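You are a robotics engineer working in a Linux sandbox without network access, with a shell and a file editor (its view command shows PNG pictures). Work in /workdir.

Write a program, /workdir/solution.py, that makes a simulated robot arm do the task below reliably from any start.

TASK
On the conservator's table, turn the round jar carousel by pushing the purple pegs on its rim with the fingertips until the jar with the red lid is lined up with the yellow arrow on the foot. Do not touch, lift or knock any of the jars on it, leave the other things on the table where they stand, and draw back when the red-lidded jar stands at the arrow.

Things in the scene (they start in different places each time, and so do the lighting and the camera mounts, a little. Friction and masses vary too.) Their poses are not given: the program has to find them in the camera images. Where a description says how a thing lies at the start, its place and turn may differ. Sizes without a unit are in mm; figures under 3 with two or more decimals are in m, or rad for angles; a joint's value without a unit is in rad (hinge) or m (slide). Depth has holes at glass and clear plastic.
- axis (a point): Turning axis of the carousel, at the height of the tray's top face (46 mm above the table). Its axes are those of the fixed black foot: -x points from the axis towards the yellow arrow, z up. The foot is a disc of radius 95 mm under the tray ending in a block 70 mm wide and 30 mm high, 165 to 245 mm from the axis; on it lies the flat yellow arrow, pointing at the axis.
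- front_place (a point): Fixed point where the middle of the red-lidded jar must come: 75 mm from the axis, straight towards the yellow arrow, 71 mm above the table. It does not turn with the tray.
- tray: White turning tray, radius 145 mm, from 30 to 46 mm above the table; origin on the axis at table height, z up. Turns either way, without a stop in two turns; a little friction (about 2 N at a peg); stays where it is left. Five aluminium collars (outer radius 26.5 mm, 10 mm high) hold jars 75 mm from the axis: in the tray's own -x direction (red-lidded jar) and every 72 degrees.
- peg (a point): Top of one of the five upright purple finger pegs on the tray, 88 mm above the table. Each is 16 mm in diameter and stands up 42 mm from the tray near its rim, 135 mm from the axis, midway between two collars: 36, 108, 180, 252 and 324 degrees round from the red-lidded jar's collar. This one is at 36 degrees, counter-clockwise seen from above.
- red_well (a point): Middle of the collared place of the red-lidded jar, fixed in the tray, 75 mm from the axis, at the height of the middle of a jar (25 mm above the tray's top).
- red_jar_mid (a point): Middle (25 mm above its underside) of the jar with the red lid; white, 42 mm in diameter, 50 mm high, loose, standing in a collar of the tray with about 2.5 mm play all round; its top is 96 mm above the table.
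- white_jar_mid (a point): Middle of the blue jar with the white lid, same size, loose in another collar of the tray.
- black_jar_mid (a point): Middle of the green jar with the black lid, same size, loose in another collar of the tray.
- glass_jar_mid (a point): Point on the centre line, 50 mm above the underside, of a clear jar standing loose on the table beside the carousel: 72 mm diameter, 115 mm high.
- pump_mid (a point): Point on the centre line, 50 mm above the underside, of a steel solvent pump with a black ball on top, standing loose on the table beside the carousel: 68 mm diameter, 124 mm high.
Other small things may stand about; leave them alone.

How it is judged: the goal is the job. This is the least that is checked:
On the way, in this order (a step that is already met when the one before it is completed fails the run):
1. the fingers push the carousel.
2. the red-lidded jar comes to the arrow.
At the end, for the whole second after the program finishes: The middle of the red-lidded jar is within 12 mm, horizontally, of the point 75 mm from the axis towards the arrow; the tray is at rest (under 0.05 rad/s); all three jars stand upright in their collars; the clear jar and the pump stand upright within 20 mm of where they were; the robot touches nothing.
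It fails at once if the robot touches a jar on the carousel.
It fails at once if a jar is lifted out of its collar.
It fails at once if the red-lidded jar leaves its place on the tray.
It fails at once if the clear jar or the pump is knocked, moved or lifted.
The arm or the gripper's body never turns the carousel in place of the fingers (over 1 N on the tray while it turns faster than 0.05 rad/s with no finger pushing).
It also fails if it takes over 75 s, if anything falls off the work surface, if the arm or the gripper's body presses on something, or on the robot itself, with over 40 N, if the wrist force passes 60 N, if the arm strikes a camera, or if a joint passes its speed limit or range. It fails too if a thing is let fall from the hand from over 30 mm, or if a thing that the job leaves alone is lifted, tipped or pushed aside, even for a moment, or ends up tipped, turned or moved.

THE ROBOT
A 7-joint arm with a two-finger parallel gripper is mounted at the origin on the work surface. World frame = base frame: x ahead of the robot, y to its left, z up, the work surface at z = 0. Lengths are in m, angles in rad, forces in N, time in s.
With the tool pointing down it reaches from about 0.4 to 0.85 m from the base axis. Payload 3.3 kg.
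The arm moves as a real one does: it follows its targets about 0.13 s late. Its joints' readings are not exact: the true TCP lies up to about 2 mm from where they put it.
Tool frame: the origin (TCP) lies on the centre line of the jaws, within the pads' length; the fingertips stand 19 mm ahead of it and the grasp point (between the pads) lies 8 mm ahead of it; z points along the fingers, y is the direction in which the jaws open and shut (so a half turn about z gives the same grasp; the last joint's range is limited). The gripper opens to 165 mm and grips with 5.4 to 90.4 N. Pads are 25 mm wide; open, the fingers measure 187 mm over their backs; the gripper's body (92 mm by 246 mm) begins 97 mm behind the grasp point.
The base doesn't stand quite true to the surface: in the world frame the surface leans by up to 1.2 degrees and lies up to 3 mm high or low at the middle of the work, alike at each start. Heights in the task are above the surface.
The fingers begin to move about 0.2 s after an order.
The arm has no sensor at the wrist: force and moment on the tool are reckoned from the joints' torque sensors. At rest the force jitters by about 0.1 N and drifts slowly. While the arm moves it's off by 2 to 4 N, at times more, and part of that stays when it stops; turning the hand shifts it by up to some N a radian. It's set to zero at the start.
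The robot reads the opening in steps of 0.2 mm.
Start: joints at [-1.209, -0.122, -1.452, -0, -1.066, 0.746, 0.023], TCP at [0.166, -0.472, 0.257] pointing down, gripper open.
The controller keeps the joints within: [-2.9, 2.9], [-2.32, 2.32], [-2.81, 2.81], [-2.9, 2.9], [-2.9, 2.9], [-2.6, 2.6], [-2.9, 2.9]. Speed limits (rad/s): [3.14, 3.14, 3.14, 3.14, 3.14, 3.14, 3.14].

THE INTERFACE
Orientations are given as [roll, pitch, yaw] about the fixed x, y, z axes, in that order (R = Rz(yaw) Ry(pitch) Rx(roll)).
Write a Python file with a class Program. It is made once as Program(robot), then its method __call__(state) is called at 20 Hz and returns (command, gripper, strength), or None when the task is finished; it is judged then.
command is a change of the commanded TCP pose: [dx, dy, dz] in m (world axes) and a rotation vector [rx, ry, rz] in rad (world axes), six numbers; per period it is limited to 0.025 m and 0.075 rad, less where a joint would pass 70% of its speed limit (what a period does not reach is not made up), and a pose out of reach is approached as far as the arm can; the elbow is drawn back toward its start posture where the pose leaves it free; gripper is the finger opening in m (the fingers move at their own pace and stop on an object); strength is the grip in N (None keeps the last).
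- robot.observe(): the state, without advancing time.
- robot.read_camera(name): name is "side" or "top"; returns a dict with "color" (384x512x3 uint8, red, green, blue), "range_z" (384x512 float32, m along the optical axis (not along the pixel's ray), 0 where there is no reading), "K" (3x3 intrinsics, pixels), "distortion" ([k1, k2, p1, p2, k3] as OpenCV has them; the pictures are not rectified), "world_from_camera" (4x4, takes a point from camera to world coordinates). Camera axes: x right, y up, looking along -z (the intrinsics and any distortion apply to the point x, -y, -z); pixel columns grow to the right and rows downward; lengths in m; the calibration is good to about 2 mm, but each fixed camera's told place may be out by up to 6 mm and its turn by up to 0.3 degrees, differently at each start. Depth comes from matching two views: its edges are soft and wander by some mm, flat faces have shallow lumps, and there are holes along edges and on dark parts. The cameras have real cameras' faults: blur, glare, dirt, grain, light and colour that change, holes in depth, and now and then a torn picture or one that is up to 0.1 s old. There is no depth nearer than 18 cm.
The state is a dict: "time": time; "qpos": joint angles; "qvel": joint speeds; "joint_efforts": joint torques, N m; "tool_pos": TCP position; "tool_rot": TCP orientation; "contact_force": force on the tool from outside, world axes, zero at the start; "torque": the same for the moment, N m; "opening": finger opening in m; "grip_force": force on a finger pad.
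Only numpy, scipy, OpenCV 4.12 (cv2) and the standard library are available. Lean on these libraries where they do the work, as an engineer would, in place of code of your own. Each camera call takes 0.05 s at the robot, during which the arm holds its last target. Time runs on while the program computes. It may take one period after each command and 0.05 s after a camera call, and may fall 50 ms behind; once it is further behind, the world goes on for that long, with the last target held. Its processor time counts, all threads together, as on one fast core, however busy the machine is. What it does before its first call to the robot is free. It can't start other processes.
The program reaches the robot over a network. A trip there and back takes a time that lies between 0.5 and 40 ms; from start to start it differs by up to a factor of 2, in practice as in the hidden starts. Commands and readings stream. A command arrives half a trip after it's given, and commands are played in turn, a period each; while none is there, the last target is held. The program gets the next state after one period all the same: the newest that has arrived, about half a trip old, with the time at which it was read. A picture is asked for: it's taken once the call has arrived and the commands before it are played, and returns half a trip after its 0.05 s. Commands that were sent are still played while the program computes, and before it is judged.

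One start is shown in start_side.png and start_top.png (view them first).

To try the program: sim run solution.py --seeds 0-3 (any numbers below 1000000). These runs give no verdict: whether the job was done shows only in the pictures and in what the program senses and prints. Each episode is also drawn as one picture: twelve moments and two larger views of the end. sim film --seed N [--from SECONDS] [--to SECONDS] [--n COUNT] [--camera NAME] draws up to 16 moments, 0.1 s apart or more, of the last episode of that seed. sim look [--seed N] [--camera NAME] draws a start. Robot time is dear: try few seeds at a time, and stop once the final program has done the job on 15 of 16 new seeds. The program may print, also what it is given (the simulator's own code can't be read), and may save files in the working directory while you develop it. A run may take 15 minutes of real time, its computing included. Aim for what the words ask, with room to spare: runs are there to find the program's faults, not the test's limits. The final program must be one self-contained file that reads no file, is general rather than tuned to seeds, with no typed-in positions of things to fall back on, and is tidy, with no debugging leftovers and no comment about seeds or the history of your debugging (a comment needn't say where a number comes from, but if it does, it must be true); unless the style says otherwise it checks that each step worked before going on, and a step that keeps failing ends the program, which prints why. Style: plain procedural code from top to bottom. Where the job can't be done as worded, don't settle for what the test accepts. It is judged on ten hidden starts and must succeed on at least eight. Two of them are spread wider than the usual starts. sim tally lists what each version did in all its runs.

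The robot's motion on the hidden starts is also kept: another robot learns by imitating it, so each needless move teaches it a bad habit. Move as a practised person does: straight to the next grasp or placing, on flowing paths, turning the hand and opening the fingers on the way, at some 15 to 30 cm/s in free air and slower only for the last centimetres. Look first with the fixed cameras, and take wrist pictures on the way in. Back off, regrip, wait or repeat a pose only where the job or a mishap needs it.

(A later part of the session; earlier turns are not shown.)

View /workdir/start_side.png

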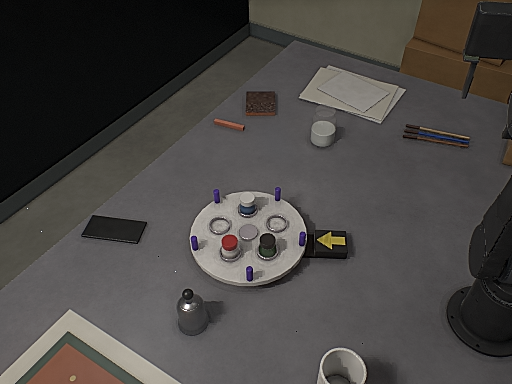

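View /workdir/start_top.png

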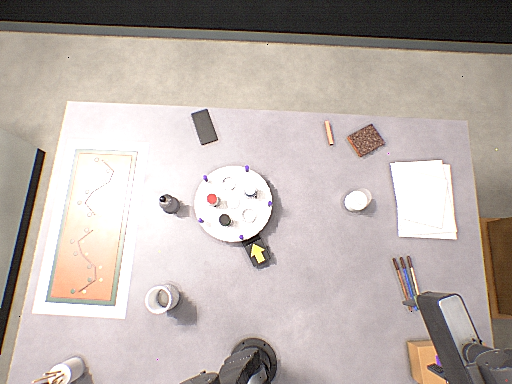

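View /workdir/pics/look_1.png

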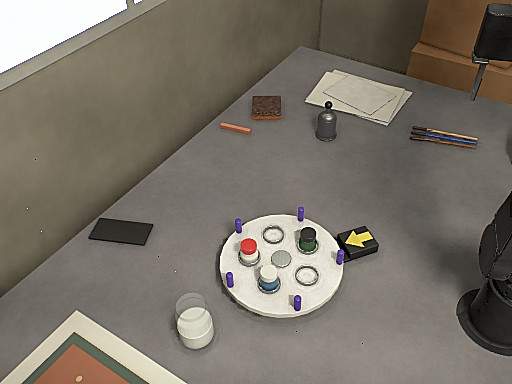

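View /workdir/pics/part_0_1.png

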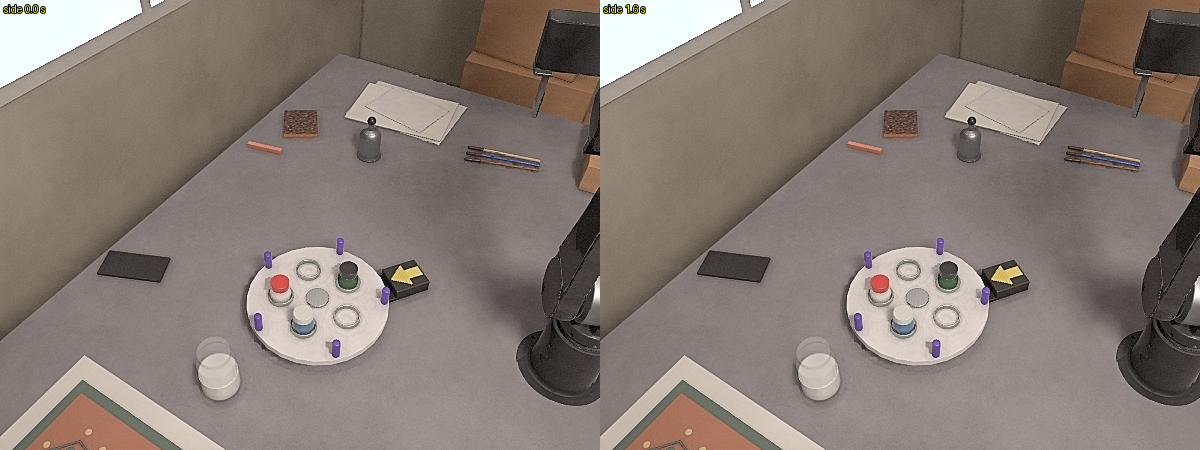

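```bash
cd /workdir; cat > per.py <<'E'
import cv2
import numpy as np
from scipy import ndimage, optimize, signal

TRAY_RADIUS, TRAY_TOP = 0.145, 0.046
PEG_CIRCLE, PEG_RADIUS, PEG_MID = 0.135, 0.008, 0.067
PEG_PITCH = 2 * np.pi / 5
JAR_CIRCLE, LID_MID = 0.075, 0.091
ARROW_CIRCLE, ARROW_TOP = 0.205, 0.030

class Failure(Exception): pass

def wrap(angle, period=2 * np.pi):
    return (angle + period / 2) % period - period / 2
def direction(angle):
    return np.stack([np.cos(angle), np.sin(angle)], axis=-1)
def bearing(xy):
    return np.arctan2(xy[..., 1], xy[..., 0])
def table_z(plane, xy):
    return xy @ plane[:2] + plane[2]

def make_view(frames):
    first=frames[0]
    depths=np.array([f["range_z"] for f in frames])
    depth=np.median(depths,axis=0)
    rows, cols = depth.shape
    pixels = np.mgrid[:rows, :cols][::-1].reshape(2, -1).T.astype(np.float32)
    x, y = cv2.undistortPoints(pixels[:, None], first["K"], first["distortion"])[:, 0].T
    pose = first["world_from_camera"]
    eye = pose[:3, 3]
    rays = (np.c_[x, -y, -np.ones_like(x)] @ pose[:3, :3].T).reshape(rows, cols, 3)
    cloud = eye + rays * depth[..., None]
    seen = (depth > 0) & (np.linalg.norm(cloud[..., :2], axis=-1) < 1.1)
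    table = cloud[seen][::7]
    plane = np.zeros(3)
    for band in (0.04, 0.015, 0.008, 0.005):
        near = table[abs(table[:, 2] - table_z(plane, table[:, :2])) < band]
        plane = np.linalg.lstsq(np.c_[near[:, :2], np.ones(len(near))], near[:, 2], rcond=None)[0]
    height = np.where(seen, cloud[..., 2] - table_z(plane, cloud[..., :2]), np.nan)
    return dict(eye=eye, rays=rays, plane=plane, cloud=cloud, height=height)

def rough_axis(view):
    cell=0.005
    xy = view["cloud"][abs(view["height"] - TRAY_TOP) < 0.008][:, :2]
    edges=np.arange(-1.1,1.1,cell)
    filled = np.histogram2d(*xy.T, bins=[edges, edges])[0] > 0
    radius=np.hypot(*np.mgrid[-36:37,-36:37])*cell
    kernel=np.where(radius<TRAY_RADIUS,1.,-1.)*(radius<0.18)
    score=signal.fftconvolve(filled,kernel,mode="same")
    return edges[list(np.unravel_index(score.argmax(),score.shape))]+cell/2

def at_height(view, rays, height):
    eye, plane = view["eye"], view["plane"]
    t=(table_z(plane,eye[:2])+height-eye[2])/(rays[...,2]-rays[...,:2]@plane[:2])
    return eye[:2]+rays[...,:2]*t[...,None]
E
cat > t1.py <<'E'
from per import *
import pickle
rows=[]
for i in range(12):
    d=pickle.load(open(f'data/s{i}.pkl','rb'));r=[]
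    for n in('top','side'):
        v=make_view(d[n]);c=rough_axis(v)
        col=np.median([f['color'] for f in d[n]],axis=0).astype(np.float32)
        col=d[n][0]['color'].astype(np.float32)
        R=np.linalg.norm(at_height(v,v['rays'],TRAY_TOP)-c,axis=-1)
        white=np.median(col[R<TRAY_RADIUS],axis=0)
        print(i,n,c,white)
        s=cv2.GaussianBlur(col,(0,0),0.8)/white
        r_,g,b=s.transpose(2,0,1)
        tot=s.max(axis=2)+.15
        pur=(b-g)/tot*(r_>g-.3*(b-g)*0.5); red=(r_-np.maximum(g,b))/tot; yel=(np.minimum(r_,g)-b)/tot
        y,x=np.unravel_index(R.argmin(),R.shape);w=70 if n=='top' else 100
        for im in (col[...,::-1],np.dstack([pur,yel,red])*400):
            r.append(cv2.resize(np.clip(im[y-w:y+w,x-w:x+w],0,255).astype(np.uint8),(250,250),interpolation=cv2.INTER_NEAREST))
    rows.append(np.hstack(r))
cv2.imwrite('pics/z.png',np.hstack([np.vstack(rows[:6]),np.vstack(rows[6:])]))
E
python3 t1.py
```

View /workdir/pics/z.png

```text
0 top [ 0.6325 -0.0425] [190. 178. 165.]
0 side [ 0.6275 -0.0425] [244. 238. 221.]
1 top [0.4575 0.1475] [255. 252. 246.]
1 side [0.4625 0.1375] [223. 219. 203.]
2 top [ 0.6525 -0.0025] [186. 173. 152.]
2 side [0.6525 0.0025] [250. 246. 242.]
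3 top [ 0.6125 -0.0125] [196. 177. 163.]
3 side [ 0.6125 -0.0025] [151. 134. 108.]
4 top [ 0.6025 -0.0525] [179. 161. 146.]
4 side [ 0.6075 -0.0475] [121.  98.  80.]
5 top [ 0.5675 -0.0175] [241. 240. 241.]
5 side [ 0.5675 -0.0125] [254. 254. 254.]
6 top [ 0.5575 -0.0175] [159. 144. 135.]
6 side [ 0.5625 -0.0125] [238. 227. 215.]
7 top [ 0.6225 -0.0025] [213. 197. 175.]
7 side [0.6225 0.0075] [253. 253. 248.]
8 top [ 0.5225 -0.0125] [222. 205. 184.]
8 side [ 0.5175 -0.0125] [247. 245. 234.]
9 top [ 0.6125 -0.0225] [255. 255. 240.]
9 side [ 0.6075 -0.0125] [247. 239. 225.]
10 top [ 0.5275 -0.1575] [221. 205. 193.]
10 side [ 0.5225 -0.1425] [118. 111.  98.]
11 top [ 0.5325 -0.0875] [255. 255. 239.]
11 side [ 0.5425 -0.0825] [231. 217. 198.]
```

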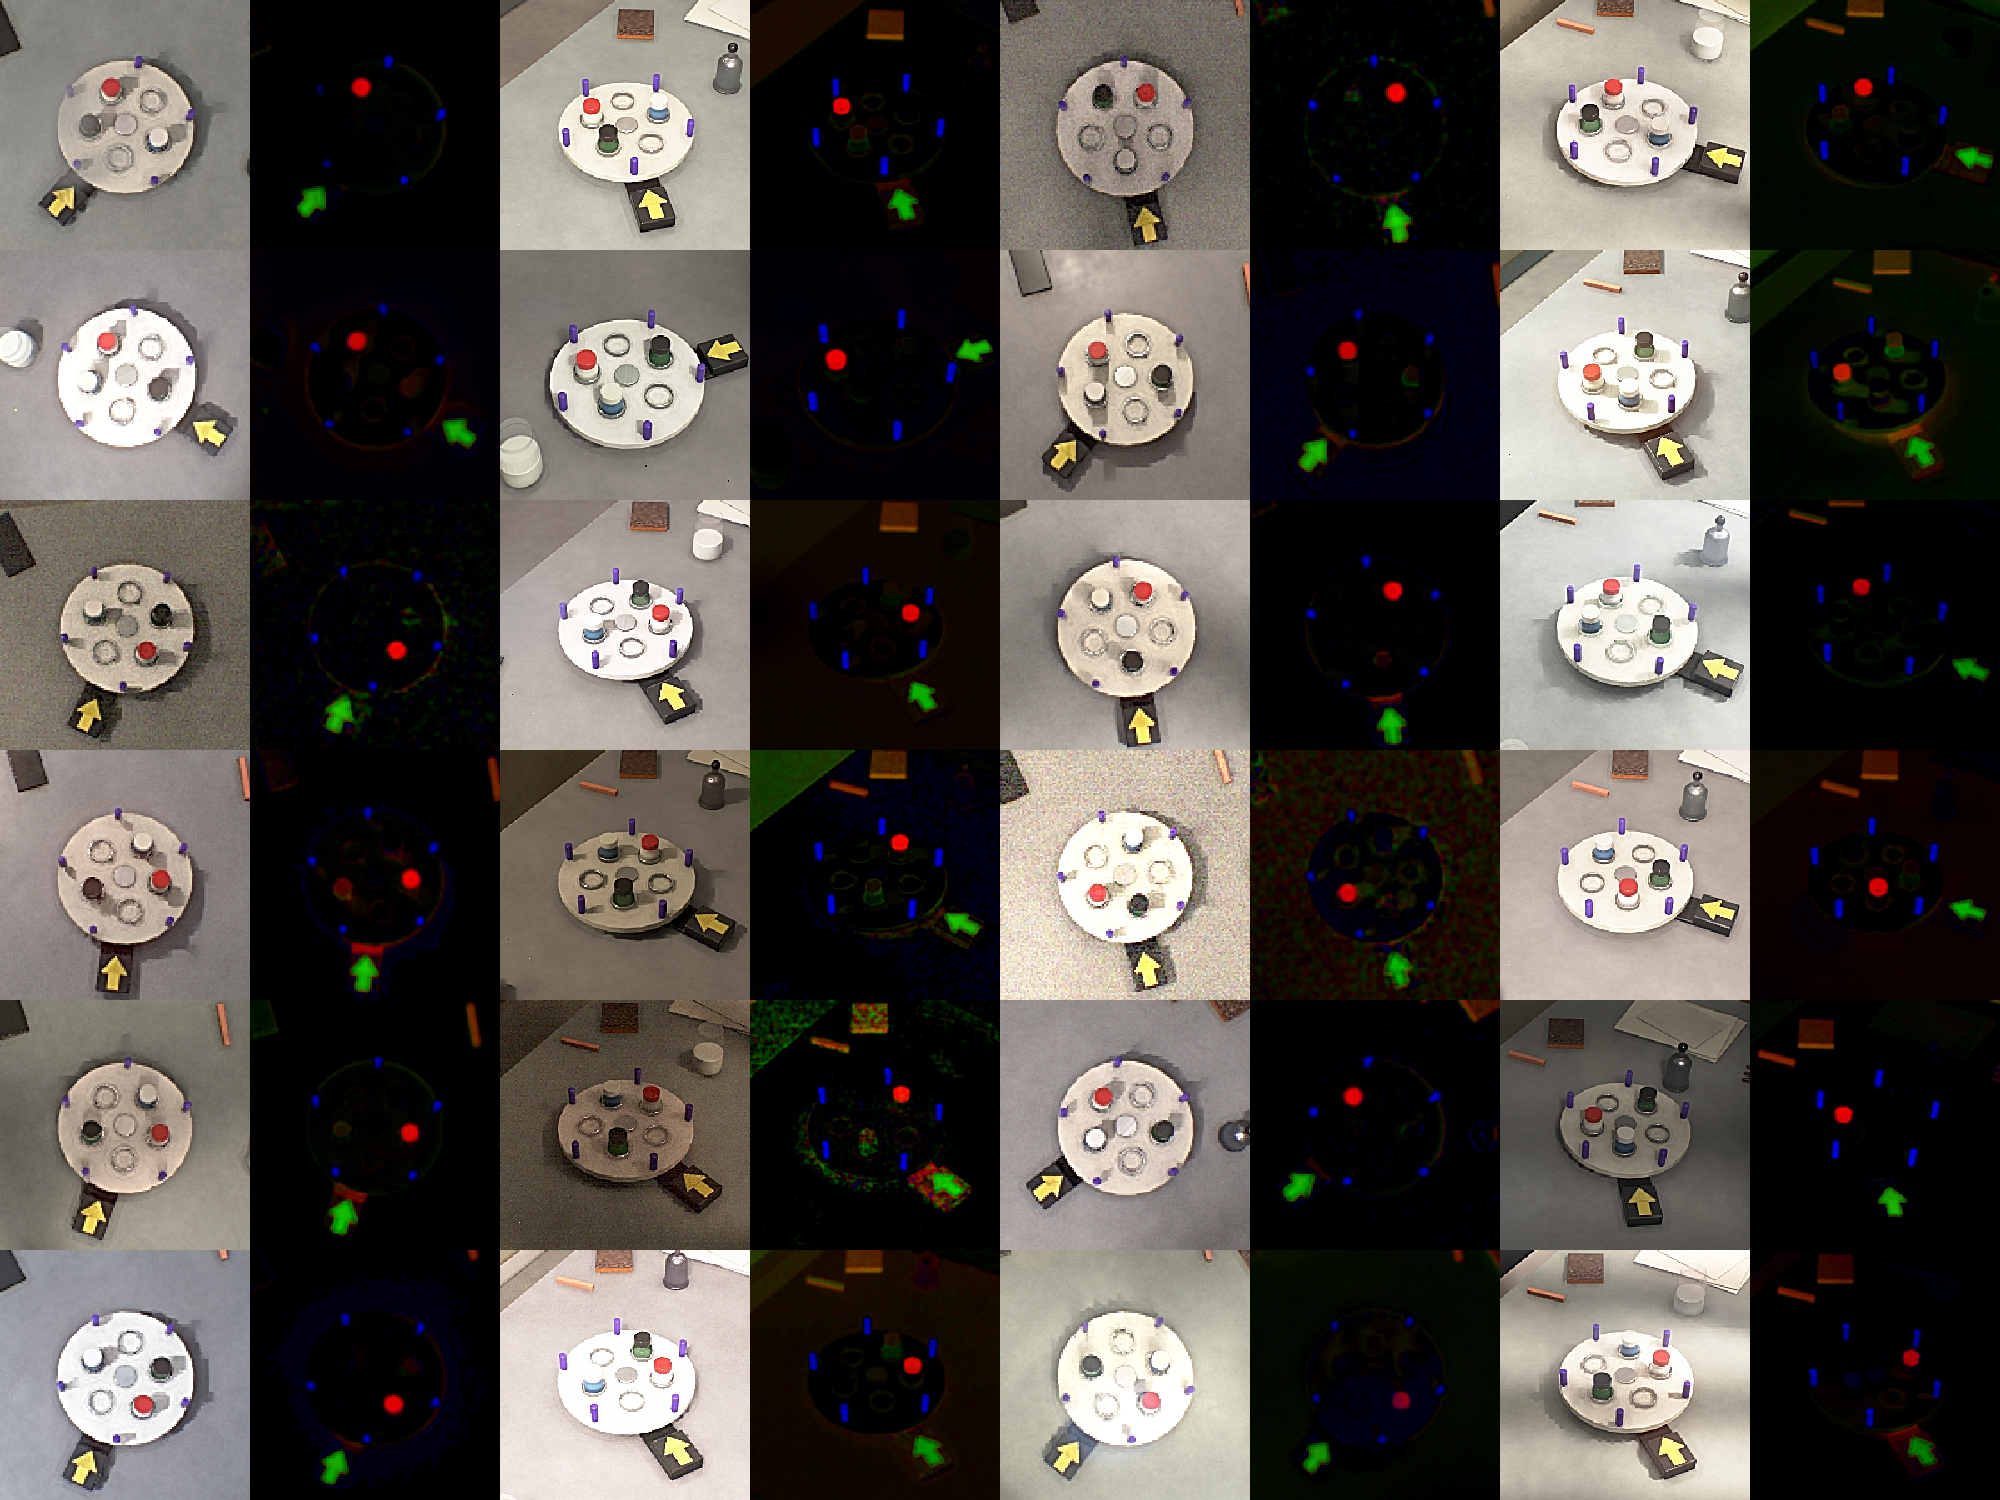

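```bash
cd /workdir; cat > solution.py <<'E'
"""Turn the jar carousel by a peg until the red-lidded jar stands at the arrow.

Look with both cameras, set the closed fingers down behind one peg, sweep it
round in one stroke, draw back, and check the result.

A hand pose is [x, y, z, yaw] of the TCP, the fingers pointing down. Angles on
the carousel are bearings about its axis; the tray's angle is that of the
red-lidded jar's collar. Heights are measured from the table.
"""
import cv2
import numpy as np
from scipy import ndimage, optimize, signal
from scipy.spatial.transform import Rotation

# Carousel
TRAY_RADIUS, TRAY_TOP = 0.145, 0.046
PEG_CIRCLE, PEG_RADIUS, PEG_MID = 0.135, 0.008, 0.067
PEG_PITCH = 2 * np.pi / 5
PEG_ANGLES = (np.arange(5) + 0.5) * PEG_PITCH
JAR_CIRCLE, LID_MID = 0.075, 0.091
ARROW_CIRCLE, ARROW_TOP = 0.205, 0.030

# Robot
CAMERAS = ("side", "top")
PERIOD = 0.05
TIP_AHEAD = 0.019
FINGER_THICKNESS = 0.011
REACH_NEAR, REACH_FAR = 0.42, 0.80
WRIST_RANGE = 2.3

# Motion
PUSH_HEIGHT = 0.065       # fingertips: halfway up the pegs
CROSS_HEIGHT = 0.170      # fingertips: well over the jars and the pump
REST_HEIGHT = 0.220       # fingertips: the side camera sees under the hand
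CONTACT_LAG = np.arcsin((PEG_RADIUS + FINGER_THICKNESS) / PEG_CIRCLE)
ENTRY_GAP = 0.016 / PEG_CIRCLE
FREE_SPEED, PUSH_SPEED, NEAR_SPEED, TOUCH_SPEED = 0.28, 0.14, 0.09, 0.05
TURN_SPEED = 1.1
ACCELERATION = 0.6
FORCE_LIMIT = 18.0

# Checks
NUDGE_ABOVE = np.radians(2.5)
DONE_WITHIN = np.radians(4.5)
ATTEMPTS = 3


class Failure(Exception):
    """A step that could not be made to work."""


# ---------------------------------------------------------------- geometry

def wrap(angle, period=2 * np.pi):
    return (angle + period / 2) % period - period / 2


def direction(angle):
    return np.stack([np.cos(angle), np.sin(angle)], axis=-1)


def bearing(xy):
    return np.arctan2(xy[..., 1], xy[..., 0])


def length(vectors):
    return np.linalg.norm(vectors, axis=-1)


def mean_angle(angles):
    return bearing(direction(np.asarray(angles)).sum(axis=0))


def table_z(plane, xy):
    return xy @ plane[:2] + plane[2]


# ------------------------------------------------------------------ seeing

def pixel_rays(frame):
    """World direction of each pixel's ray, scaled to unit depth."""
    rows, cols = frame["range_z"].shape
    pixels = np.mgrid[:rows, :cols][::-1].reshape(2, -1).T.astype(np.float32)
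    x, y = cv2.undistortPoints(pixels[:, None], frame["K"], frame["distortion"])[:, 0].T
    rays = np.c_[x, -y, -np.ones_like(x)] @ frame["world_from_camera"][:3, :3].T
    return rays.reshape(rows, cols, 3)


def fit_table(points):
    """Plane z = a x + b y + c through the points that lie near z = 0."""
    plane = np.zeros(3)
    for band in (0.04, 0.015, 0.008, 0.005):
        near = points[abs(points[:, 2] - table_z(plane, points[:, :2])) < band]
        plane = np.linalg.lstsq(np.c_[near[:, :2], np.ones(len(near))], near[:, 2], rcond=None)[0]
    return plane


def find_disc(points, plane):
    """Rough centre of the tray: where its disc best matches the points at its height."""
    cell = 0.005
    level = abs(points[:, 2] - table_z(plane, points[:, :2]) - TRAY_TOP) < 0.008
    edges = np.arange(-1.1, 1.1, cell)
    filled = np.histogram2d(*points[level, :2].T, bins=[edges, edges])[0] > 0
    radius = np.hypot(*np.mgrid[-36:37, -36:37]) * cell
    disc = np.where(radius < TRAY_RADIUS, 1.0, -1.0) * (radius < TRAY_RADIUS + 0.035)
    match = signal.fftconvolve(filled, disc, mode="same")
    return edges[list(np.unravel_index(match.argmax(), match.shape))] + cell / 2


def at_height(view, height):
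    """Where each pixel's ray passes the given height."""
    eye, rays, plane = view["eye"], view["rays"], view["plane"]
    depth = (table_z(plane, eye[:2]) + height - eye[2]) / (rays[..., 2] - rays[..., :2] @ plane[:2])
    return eye[:2] + rays[..., :2] * depth[..., None]


def make_view(frames):
    """One camera's table plane, rough carousel axis, and window on the carousel."""
    eye, rays = frames[0]["world_from_camera"][:3, 3], pixel_rays(frames[0])
    depth = np.median([frame["range_z"] for frame in frames], axis=0)
    points = eye + rays[depth > 0] * depth[depth > 0, None]
    points = points[length(points[:, :2]) < 1.1]
    plane = fit_table(points[::7])
    view = {"eye": eye, "rays": rays, "plane": plane, "axis": find_disc(points, plane)}
    around = length(at_height(view, TRAY_TOP) - view["axis"]) < 2 * TRAY_RADIUS
    left, top, width, height = cv2.boundingRect(around.astype(np.uint8))
    if width == 0:
        return None
    window = np.s_[top:top + height, left:left + width]
    return {**view, "window": window, "rays": rays[window]}


def colour_maps(view, frames):
    """How purple, red and yellow each pixel is, taking the tray as white."""
    picture = np.median([frame["color"][view["window"]] for frame in frames], axis=0)
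    tray = length(at_height(view, TRAY_TOP) - view["axis"]) < TRAY_RADIUS
    white = np.percentile(picture[tray], 70, axis=0) + 1
    r, g, b = cv2.split(cv2.GaussianBlur(picture, (0, 0), 0.8) / white)
    purple = ndimage.white_tophat(b - g, size=13) * (r - g > 0.15 * (g - b))
    return purple, r - np.maximum(g, b), np.minimum(r, g) - b


def find_blobs(view, colour, height, circle, band, floor, min_pixels):
    """Centres of the patches of a colour on a circle about the axis, strongest first."""
    xy = at_height(view, height)
    colour = colour * (abs(length(xy - view["axis"]) - circle) < band)
    labels, count = ndimage.label(colour > max(floor, 0.35 * colour.max()))
    blobs = [labels == label for label in range(1, count + 1)]
    blobs = [blob for blob in blobs if blob.sum() >= min_pixels]
    blobs.sort(key=lambda blob: -colour[blob].sum())
    return np.reshape([np.average(xy[blob], axis=0, weights=colour[blob]) for blob in blobs], (-1, 2))


def find_marks(view, frames):
    """Places of the pegs, the red lid and the arrow; an array is empty for what is hidden."""
    purple, red, yellow = colour_maps(view, frames)
    pegs = find_blobs(view, purple, PEG_MID, PEG_CIRCLE, band=0.045, floor=0.05, min_pixels=6)
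    lid = find_blobs(view, red, LID_MID, JAR_CIRCLE, band=0.035, floor=0.12, min_pixels=35)
    arrow = find_blobs(view, yellow, ARROW_TOP, ARROW_CIRCLE, band=0.045, floor=0.10, min_pixels=50)
    return pegs, lid[:1], arrow[:1]


def evenly_spaced(offsets):
    """Mask of the largest set of offsets from the axis that lie as the pegs do."""
    on_circle = abs(length(offsets) - PEG_CIRCLE) < 0.012
    angles = bearing(offsets)
    agree = (abs(wrap(angles[:, None] - angles, PEG_PITCH)) < np.radians(6)) & on_circle
    return max(agree, key=np.sum, default=on_circle)


def peg_phase(offsets):
    """The tray's angle, up to a whole number of pitches, from pegs' offsets from the axis."""
    return mean_angle(5 * bearing(offsets)) / 5 - PEG_ANGLES[0]


def tray_angle(peg_offsets, rough):
    """The tray's angle: the pegs give it finely, and the rough angle tells which collar."""
    return rough + wrap(peg_phase(peg_offsets) - rough, PEG_PITCH)


def fit_axis(pegs, axis):
    """Centre of the regular pentagon through the pegs."""
    angles = bearing(pegs - axis)
    corners = angles + wrap(peg_phase(pegs - axis) + PEG_ANGLES[0] - angles, PEG_PITCH)
    fit = optimize.least_squares(
        lambda p: (p[:2] + PEG_CIRCLE * direction(corners + p[2]) - pegs).ravel(),
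        [*axis, 0.0], loss="soft_l1", f_scale=0.0015)
    return fit.x[:2]


def survey_camera(robot, name):
    """One camera's view with the axis and the tray's and arrow's angles, or None."""
    frames = [robot.read_camera(name) for _ in range(3)]
    view = make_view(frames)
    if view is None:
        return None
    pegs, lid, arrow = find_marks(view, frames)
    pegs = pegs[evenly_spaced(pegs - view["axis"])]
    if len(pegs) < 3 or len(lid) == 0 or len(arrow) == 0:
        return None
    axis = fit_axis(pegs, view["axis"])
    tray = tray_angle(pegs - axis, bearing(lid[0] - axis))
    if length(axis + JAR_CIRCLE * direction(tray) - lid[0]) > 0.012:
        return None
    return {**view, "name": name, "axis": axis, "tray": tray, "arrow": bearing(arrow[0] - axis)}


def survey(robot):
    """Find the carousel. The cameras' errors of placement are averaged where both see it."""
    found = {}
    for _ in range(ATTEMPTS):
        found = {name: found.get(name) or survey_camera(robot, name) for name in CAMERAS}
        views = [view for view in found.values() if view]
        if len(views) == 2:
            one, other = views
            turned = max(abs(wrap(one[key] - other[key])) for key in ("tray", "arrow"))
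            if length(one["axis"] - other["axis"]) < 0.035 and turned < np.radians(5):
                break
            found, views = {}, []
    if not views:
        raise Failure("the cameras give no consistent view of the pegs, the red lid and the arrow")
    return {"views": views,
            "axis": np.mean([view["axis"] for view in views], axis=0),
            "plane": np.mean([view["plane"] for view in views], axis=0),
            "tray": mean_angle([view["tray"] for view in views]),
            "arrow": mean_angle([view["arrow"] for view in views])}


def look_at_tray(robot, scene, expected=None):
    """The tray's angle now, or None if too little shows. An expected angle may stand in for a hidden lid."""
    for _ in range(ATTEMPTS):
        peg_offsets, rough = np.empty((0, 2)), expected
        for view in scene["views"]:
            pegs, lid, _ = find_marks(view, [robot.read_camera(view["name"])])
            peg_offsets = np.r_[peg_offsets, pegs - view["axis"]]
            if len(lid):
                rough = bearing(lid[0] - view["axis"])
            good = peg_offsets[evenly_spaced(peg_offsets)]
            if len(good) >= 2 and rough is not None:
                return tray_angle(good, rough)
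    return None


# ---------------------------------------------------------------- planning

def hand_poses(scene, xy, tip_height, yaw):
    z = table_z(scene["plane"], xy) + tip_height + TIP_AHEAD
    return np.stack([xy[..., 0], xy[..., 1], z, yaw], axis=-1)


def arc_path(scene, start, sweep, yaw):
    """Along the pegs' circle, the hand turning so that a finger's flat back stays square to the peg."""
    turned = np.linspace(0, sweep, 200)
    xy = scene["axis"] + PEG_CIRCLE * direction(start + turned)
    return hand_poses(scene, xy, PUSH_HEIGHT, yaw + turned)


def curve(start, corner, end):
    """Quadratic Bezier curve."""
    t = np.linspace(0, 1, 60)[:, None]
    return (1 - t) ** 2 * start + 2 * t * (1 - t) * corner + t ** 2 * end


def stroke_cost(stroke, pose):
    """Seconds to get to a stroke and make it, plus penalties for straining the reach or the wrist."""
    travel = max(length(stroke[0, :2] - pose[:2]) / FREE_SPEED, abs(stroke[0, 3] - pose[3]) / TURN_SPEED)
    push = abs(stroke[-1, 3] - stroke[0, 3]) * PEG_CIRCLE / PUSH_SPEED
    reach = length(stroke[:, :2])
    overreach = max(0, REACH_NEAR - reach.min(), reach.max() - REACH_FAR)
    wrist = abs(stroke[:, 3] - bearing(stroke) - np.pi).max()
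    return travel + 2 * push + 200 * overreach + 0.1 * wrist + 50 * max(0, wrist - WRIST_RANGE)


def plan_stroke(scene, tray, pose):
    """The handiest stroke, over pegs, senses and hand turns, that brings the jar to the arrow."""
    short_way = wrap(scene["arrow"] - tray)
    strokes = []
    for turn in (short_way, short_way - np.sign(short_way) * 2 * np.pi):
        sense = np.sign(turn)
        for start in tray + PEG_ANGLES - sense * (CONTACT_LAG + ENTRY_GAP):
            nearest_yaw = pose[3] + wrap(start - pose[3], np.pi)
            for yaw in (nearest_yaw, nearest_yaw - np.pi, nearest_yaw + np.pi):
                strokes.append(arc_path(scene, start, turn + sense * ENTRY_GAP, yaw))
    return min(strokes, key=lambda stroke: stroke_cost(stroke, pose))


def approach_path(pose, entry):
    """Across, bowing out only to keep clear of the base, and round one bend down to the entry."""
    above = entry + [0, 0, CROSS_HEIGHT - PUSH_HEIGHT, 0]
    middle = (pose + above) / 2
    middle[:2] *= max(1, 2 * REACH_NEAR / length(middle[:2]) - 1)
    bend_start = above + (middle - above) * min(0.5, 0.09 / length((middle - above)[:3]))
    bend_end = above - [0, 0, 0.06, 0]
    return np.r_[curve(pose, middle, bend_start),
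                 curve(bend_start, above, bend_end)[1:],
                 np.linspace(bend_end, entry, 30)[1:]]


def retreat_path(scene, pose, sense):
    """Up and off the peg, curving back towards the base once over the jars."""
    behind = -sense * direction(bearing(pose[:2] - scene["axis"]) + np.pi / 2)
    eased = pose + [*(0.008 * behind), 0.008, 0]
    clear = eased + [0, 0, 0.07, 0]
    top = hand_poses(scene, clear[:2], REST_HEIGHT, pose[3])
    back = np.clip(length(top[:2]) - REACH_NEAR, 0.005, 0.05)
    rest = top - [*(back * direction(bearing(top))), 0, 0]
    return np.r_[curve(pose, eased, clear), curve(clear, (clear + 3 * top) / 4, rest)[1:]]


def timed_poses(path, speed):
    """One pose per period along a path, from rest to rest, within the speed given for each point."""
    steps = np.diff(path, axis=0)
    distance = length(steps[:, :3])
    along = np.r_[0, np.cumsum(distance)]
    turning = TURN_SPEED * distance / np.maximum(abs(steps[:, 3]), 1e-9)
    squared = np.minimum(speed, np.r_[0, turning[:-1], 0]) ** 2
    ramp = 2 * ACCELERATION * along
    squared = np.minimum.accumulate(squared - ramp) + ramp
    squared = np.minimum.accumulate((squared + ramp)[::-1])[::-1] - ramp
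    speed = np.sqrt(np.maximum(squared, 0))
    times = np.r_[0, np.cumsum(2 * distance / (speed[:-1] + speed[1:]))]
    ticks = np.linspace(0, times[-1], int(np.ceil(times[-1] / PERIOD)) + 1)[1:]
    return np.column_stack([np.interp(ticks, times, column) for column in path.T])


# ------------------------------------------------------------------ moving

def follow(robot, path, speed, guarded=True):
    """Move along a path. Returns the last pose ordered and whether the way was free."""
    pose = path[0]
    force_before = robot.observe()["contact_force"]
    for target in timed_poses(path, speed):
        if guarded and length(robot.observe()["contact_force"] - force_before) > FORCE_LIMIT:
            return pose, False
        step, pose = target - pose, target
        yield np.r_[step[:3], 0, 0, step[3]]
    return pose, True


def hand_pose(robot):
    state = robot.observe()
    position = state["tool_pos"]
    neutral = bearing(position) + np.pi
    return np.r_[position, neutral + wrap(state["tool_rot"][2] - neutral)]


def turn_carousel(robot):
    scene = survey(robot)
    tray = scene["tray"]
    pose = hand_pose(robot)
    stroke = plan_stroke(scene, tray, pose)
    sense = np.sign(stroke[-1, 3] - stroke[0, 3])
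    path = approach_path(pose, stroke[0])
    pose, free = yield from follow(robot, path, np.where(path[:, 2] - stroke[0, 2] < 0.03, NEAR_SPEED, FREE_SPEED))
    if free:
        pose, free = yield from follow(robot, stroke, np.where(abs(stroke[:, 3] - stroke[0, 3]) < 1.4 * ENTRY_GAP, TOUCH_SPEED, PUSH_SPEED))
    for _ in range(8):
        yield np.zeros(6)
    print(free, "pose error", hand_pose(robot) - pose)
    tray = look_at_tray(robot, scene, scene["arrow"])
    print("short by", tray and np.degrees(sense * wrap(scene["arrow"] - tray)))
    yield from follow(robot, retreat_path(scene, pose, sense), FREE_SPEED, False)
    tray = look_at_tray(robot, scene)
    print("short by", tray and np.degrees(sense * wrap(scene["arrow"] - tray)))


class Program:
    def __init__(self, robot):
        self.steps = turn_carousel(robot)

    def __call__(self, state):
        try:
            return next(self.steps), 0.0, 20.0
        except StopIteration:
            return None
        except Failure as failure:
            print(f"Stopped: {failure}")
            return None
E
cat > t2.py <<'E'
from solution import *
import pickle,time,glob
class R:
    def __init__(s,d): s.d=d;s.i=0
    def read_camera(s,n): s.i+=1; return s.d[n][s.i%3]
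np.set_printoptions(precision=1,suppress=True,linewidth=200)
D=[]
for i in range(len(glob.glob('data/s*.pkl'))):
    d=pickle.load(open(f'data/s{i}.pkl','rb'));r=R(d)
    t=time.process_time();sc=survey(r);t=time.process_time()-t
    a,b=sc['views'];D.append(a['axis']-b['axis'])
    s=plan_stroke(sc,sc['tray'],np.array([.165,-.47,.255,1.907]))
    res=[]
    for v in sc['views']:
        p,l,ar=find_marks(v,d[v['name']]);P=v['axis']+PEG_CIRCLE*direction(v['tray']+PEG_ANGLES)
        res+=[len(p),1000*length(p[:,None]-P).min(1).max(),1000*length(l[0]-v['axis']-JAR_CIRCLE*direction(v['tray'])),1000*length(ar[0]-v['axis'])]
    print(i,'%.2f'%t,D[-1]*1000,np.degrees([wrap(a['tray']-b['tray']),wrap(a['arrow']-b['arrow']),wrap(sc['arrow']-sc['tray']),wrap(look_at_tray(r,sc)-sc['tray'])]),np.array(res),np.degrees(s[[0,-1],3]),np.degrees(bearing(s[[0,-1],:2]-sc['axis'])))
print(np.mean(D,0)*1000,np.std(D,0)*1000)
E
python3 t2.py
```

```text
0 0.45 [-7.6 -3.3] [  0.3  -0.3 116.2   0.2] [  5.    1.1   3.6 209.3   4.    1.8   1.9 211.7] [ 80.1 203.1] [-99.9  23.1]
1 0.48 [  2.2 -11.3] [  -0.1   -0.2 -155.1   -0.1] [  5.    0.5   2.8 205.3   5.    0.9   2.4 206.8] [259.   97.1] [ 79.  -82.9]
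2 0.45 [1.5 2.1] [  0.3  -0.4 -55.3   0.1] [  5.    1.6   4.3 209.8   5.    2.2   3.6 210.8] [185.8 123.8] [-174.2  123.8]
3 0.48 [ 1.6 -0.2] [ -0.1  -0.9 -85.1  -0. ] [  5.    1.3   5.9 210.7   5.    0.7   2.8 209. ] [242.3 150.4] [-117.7  150.4]
4 0.44 [ 4.9 -2.9] [  0.1  -0.4 -89.3   0.2] [  5.    1.7   4.3 210.1   5.    1.1   1.8 209.4] [233.2 137.1] [-126.8  137.1]
5 0.45 [ 0.5 -0.1] [  0.5   0.  -52.7   0.2] [  5.    1.    3.2 208.3   5.    1.4   1.  208.4] [181.5 122.1] [-178.5  122.1]
6 0.45 [ 5.1 -2.5] [  -0.4   -1.3 -133.    -0.2] [  5.    1.9   4.8 207.    5.    1.3   1.3 208.4] [233.2  93.4] [-126.8   93.4]
7 0.45 [3.4 0.4] [ 0.  -0.8 90.4  0. ] [  5.    1.7   8.5 212.8   5.    1.9   4.1 210.3] [ 42.6 139.8] [-137.4  -40.2]
8 0.46 [-2.7 -8.8] [  -0.    -1.3 -145.1   -0. ] [  5.    3.1   5.9 208.4   5.    2.6   0.9 209.5] [198.4  46.5] [  18.4 -133.5]
9 0.45 [-7.2  5.5] [ 0.3  0.  62.9  0.2] [  5.    0.6   2.8 206.2   5.    1.2   2.3 208. ] [220.8 290.6] [-139.2  -69.4]
10 0.43 [-2.   8.4] [ 0.4  0.1 84.5  0.3] [  5.    0.7   3.7 209.9   5.    0.8   0.4 209. ] [ 30.  121.3] [-150.   -58.7]
11 0.45 [10.1 -0.7] [  0.1  -0.8 -76.6   0.1] [  5.    1.5   5.6 209.7   5.    1.6   1.1 209.5] [165.8  82.5] [-14.2 -97.5]
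[ 0.8 -1.1] [4.9 5.2]
```

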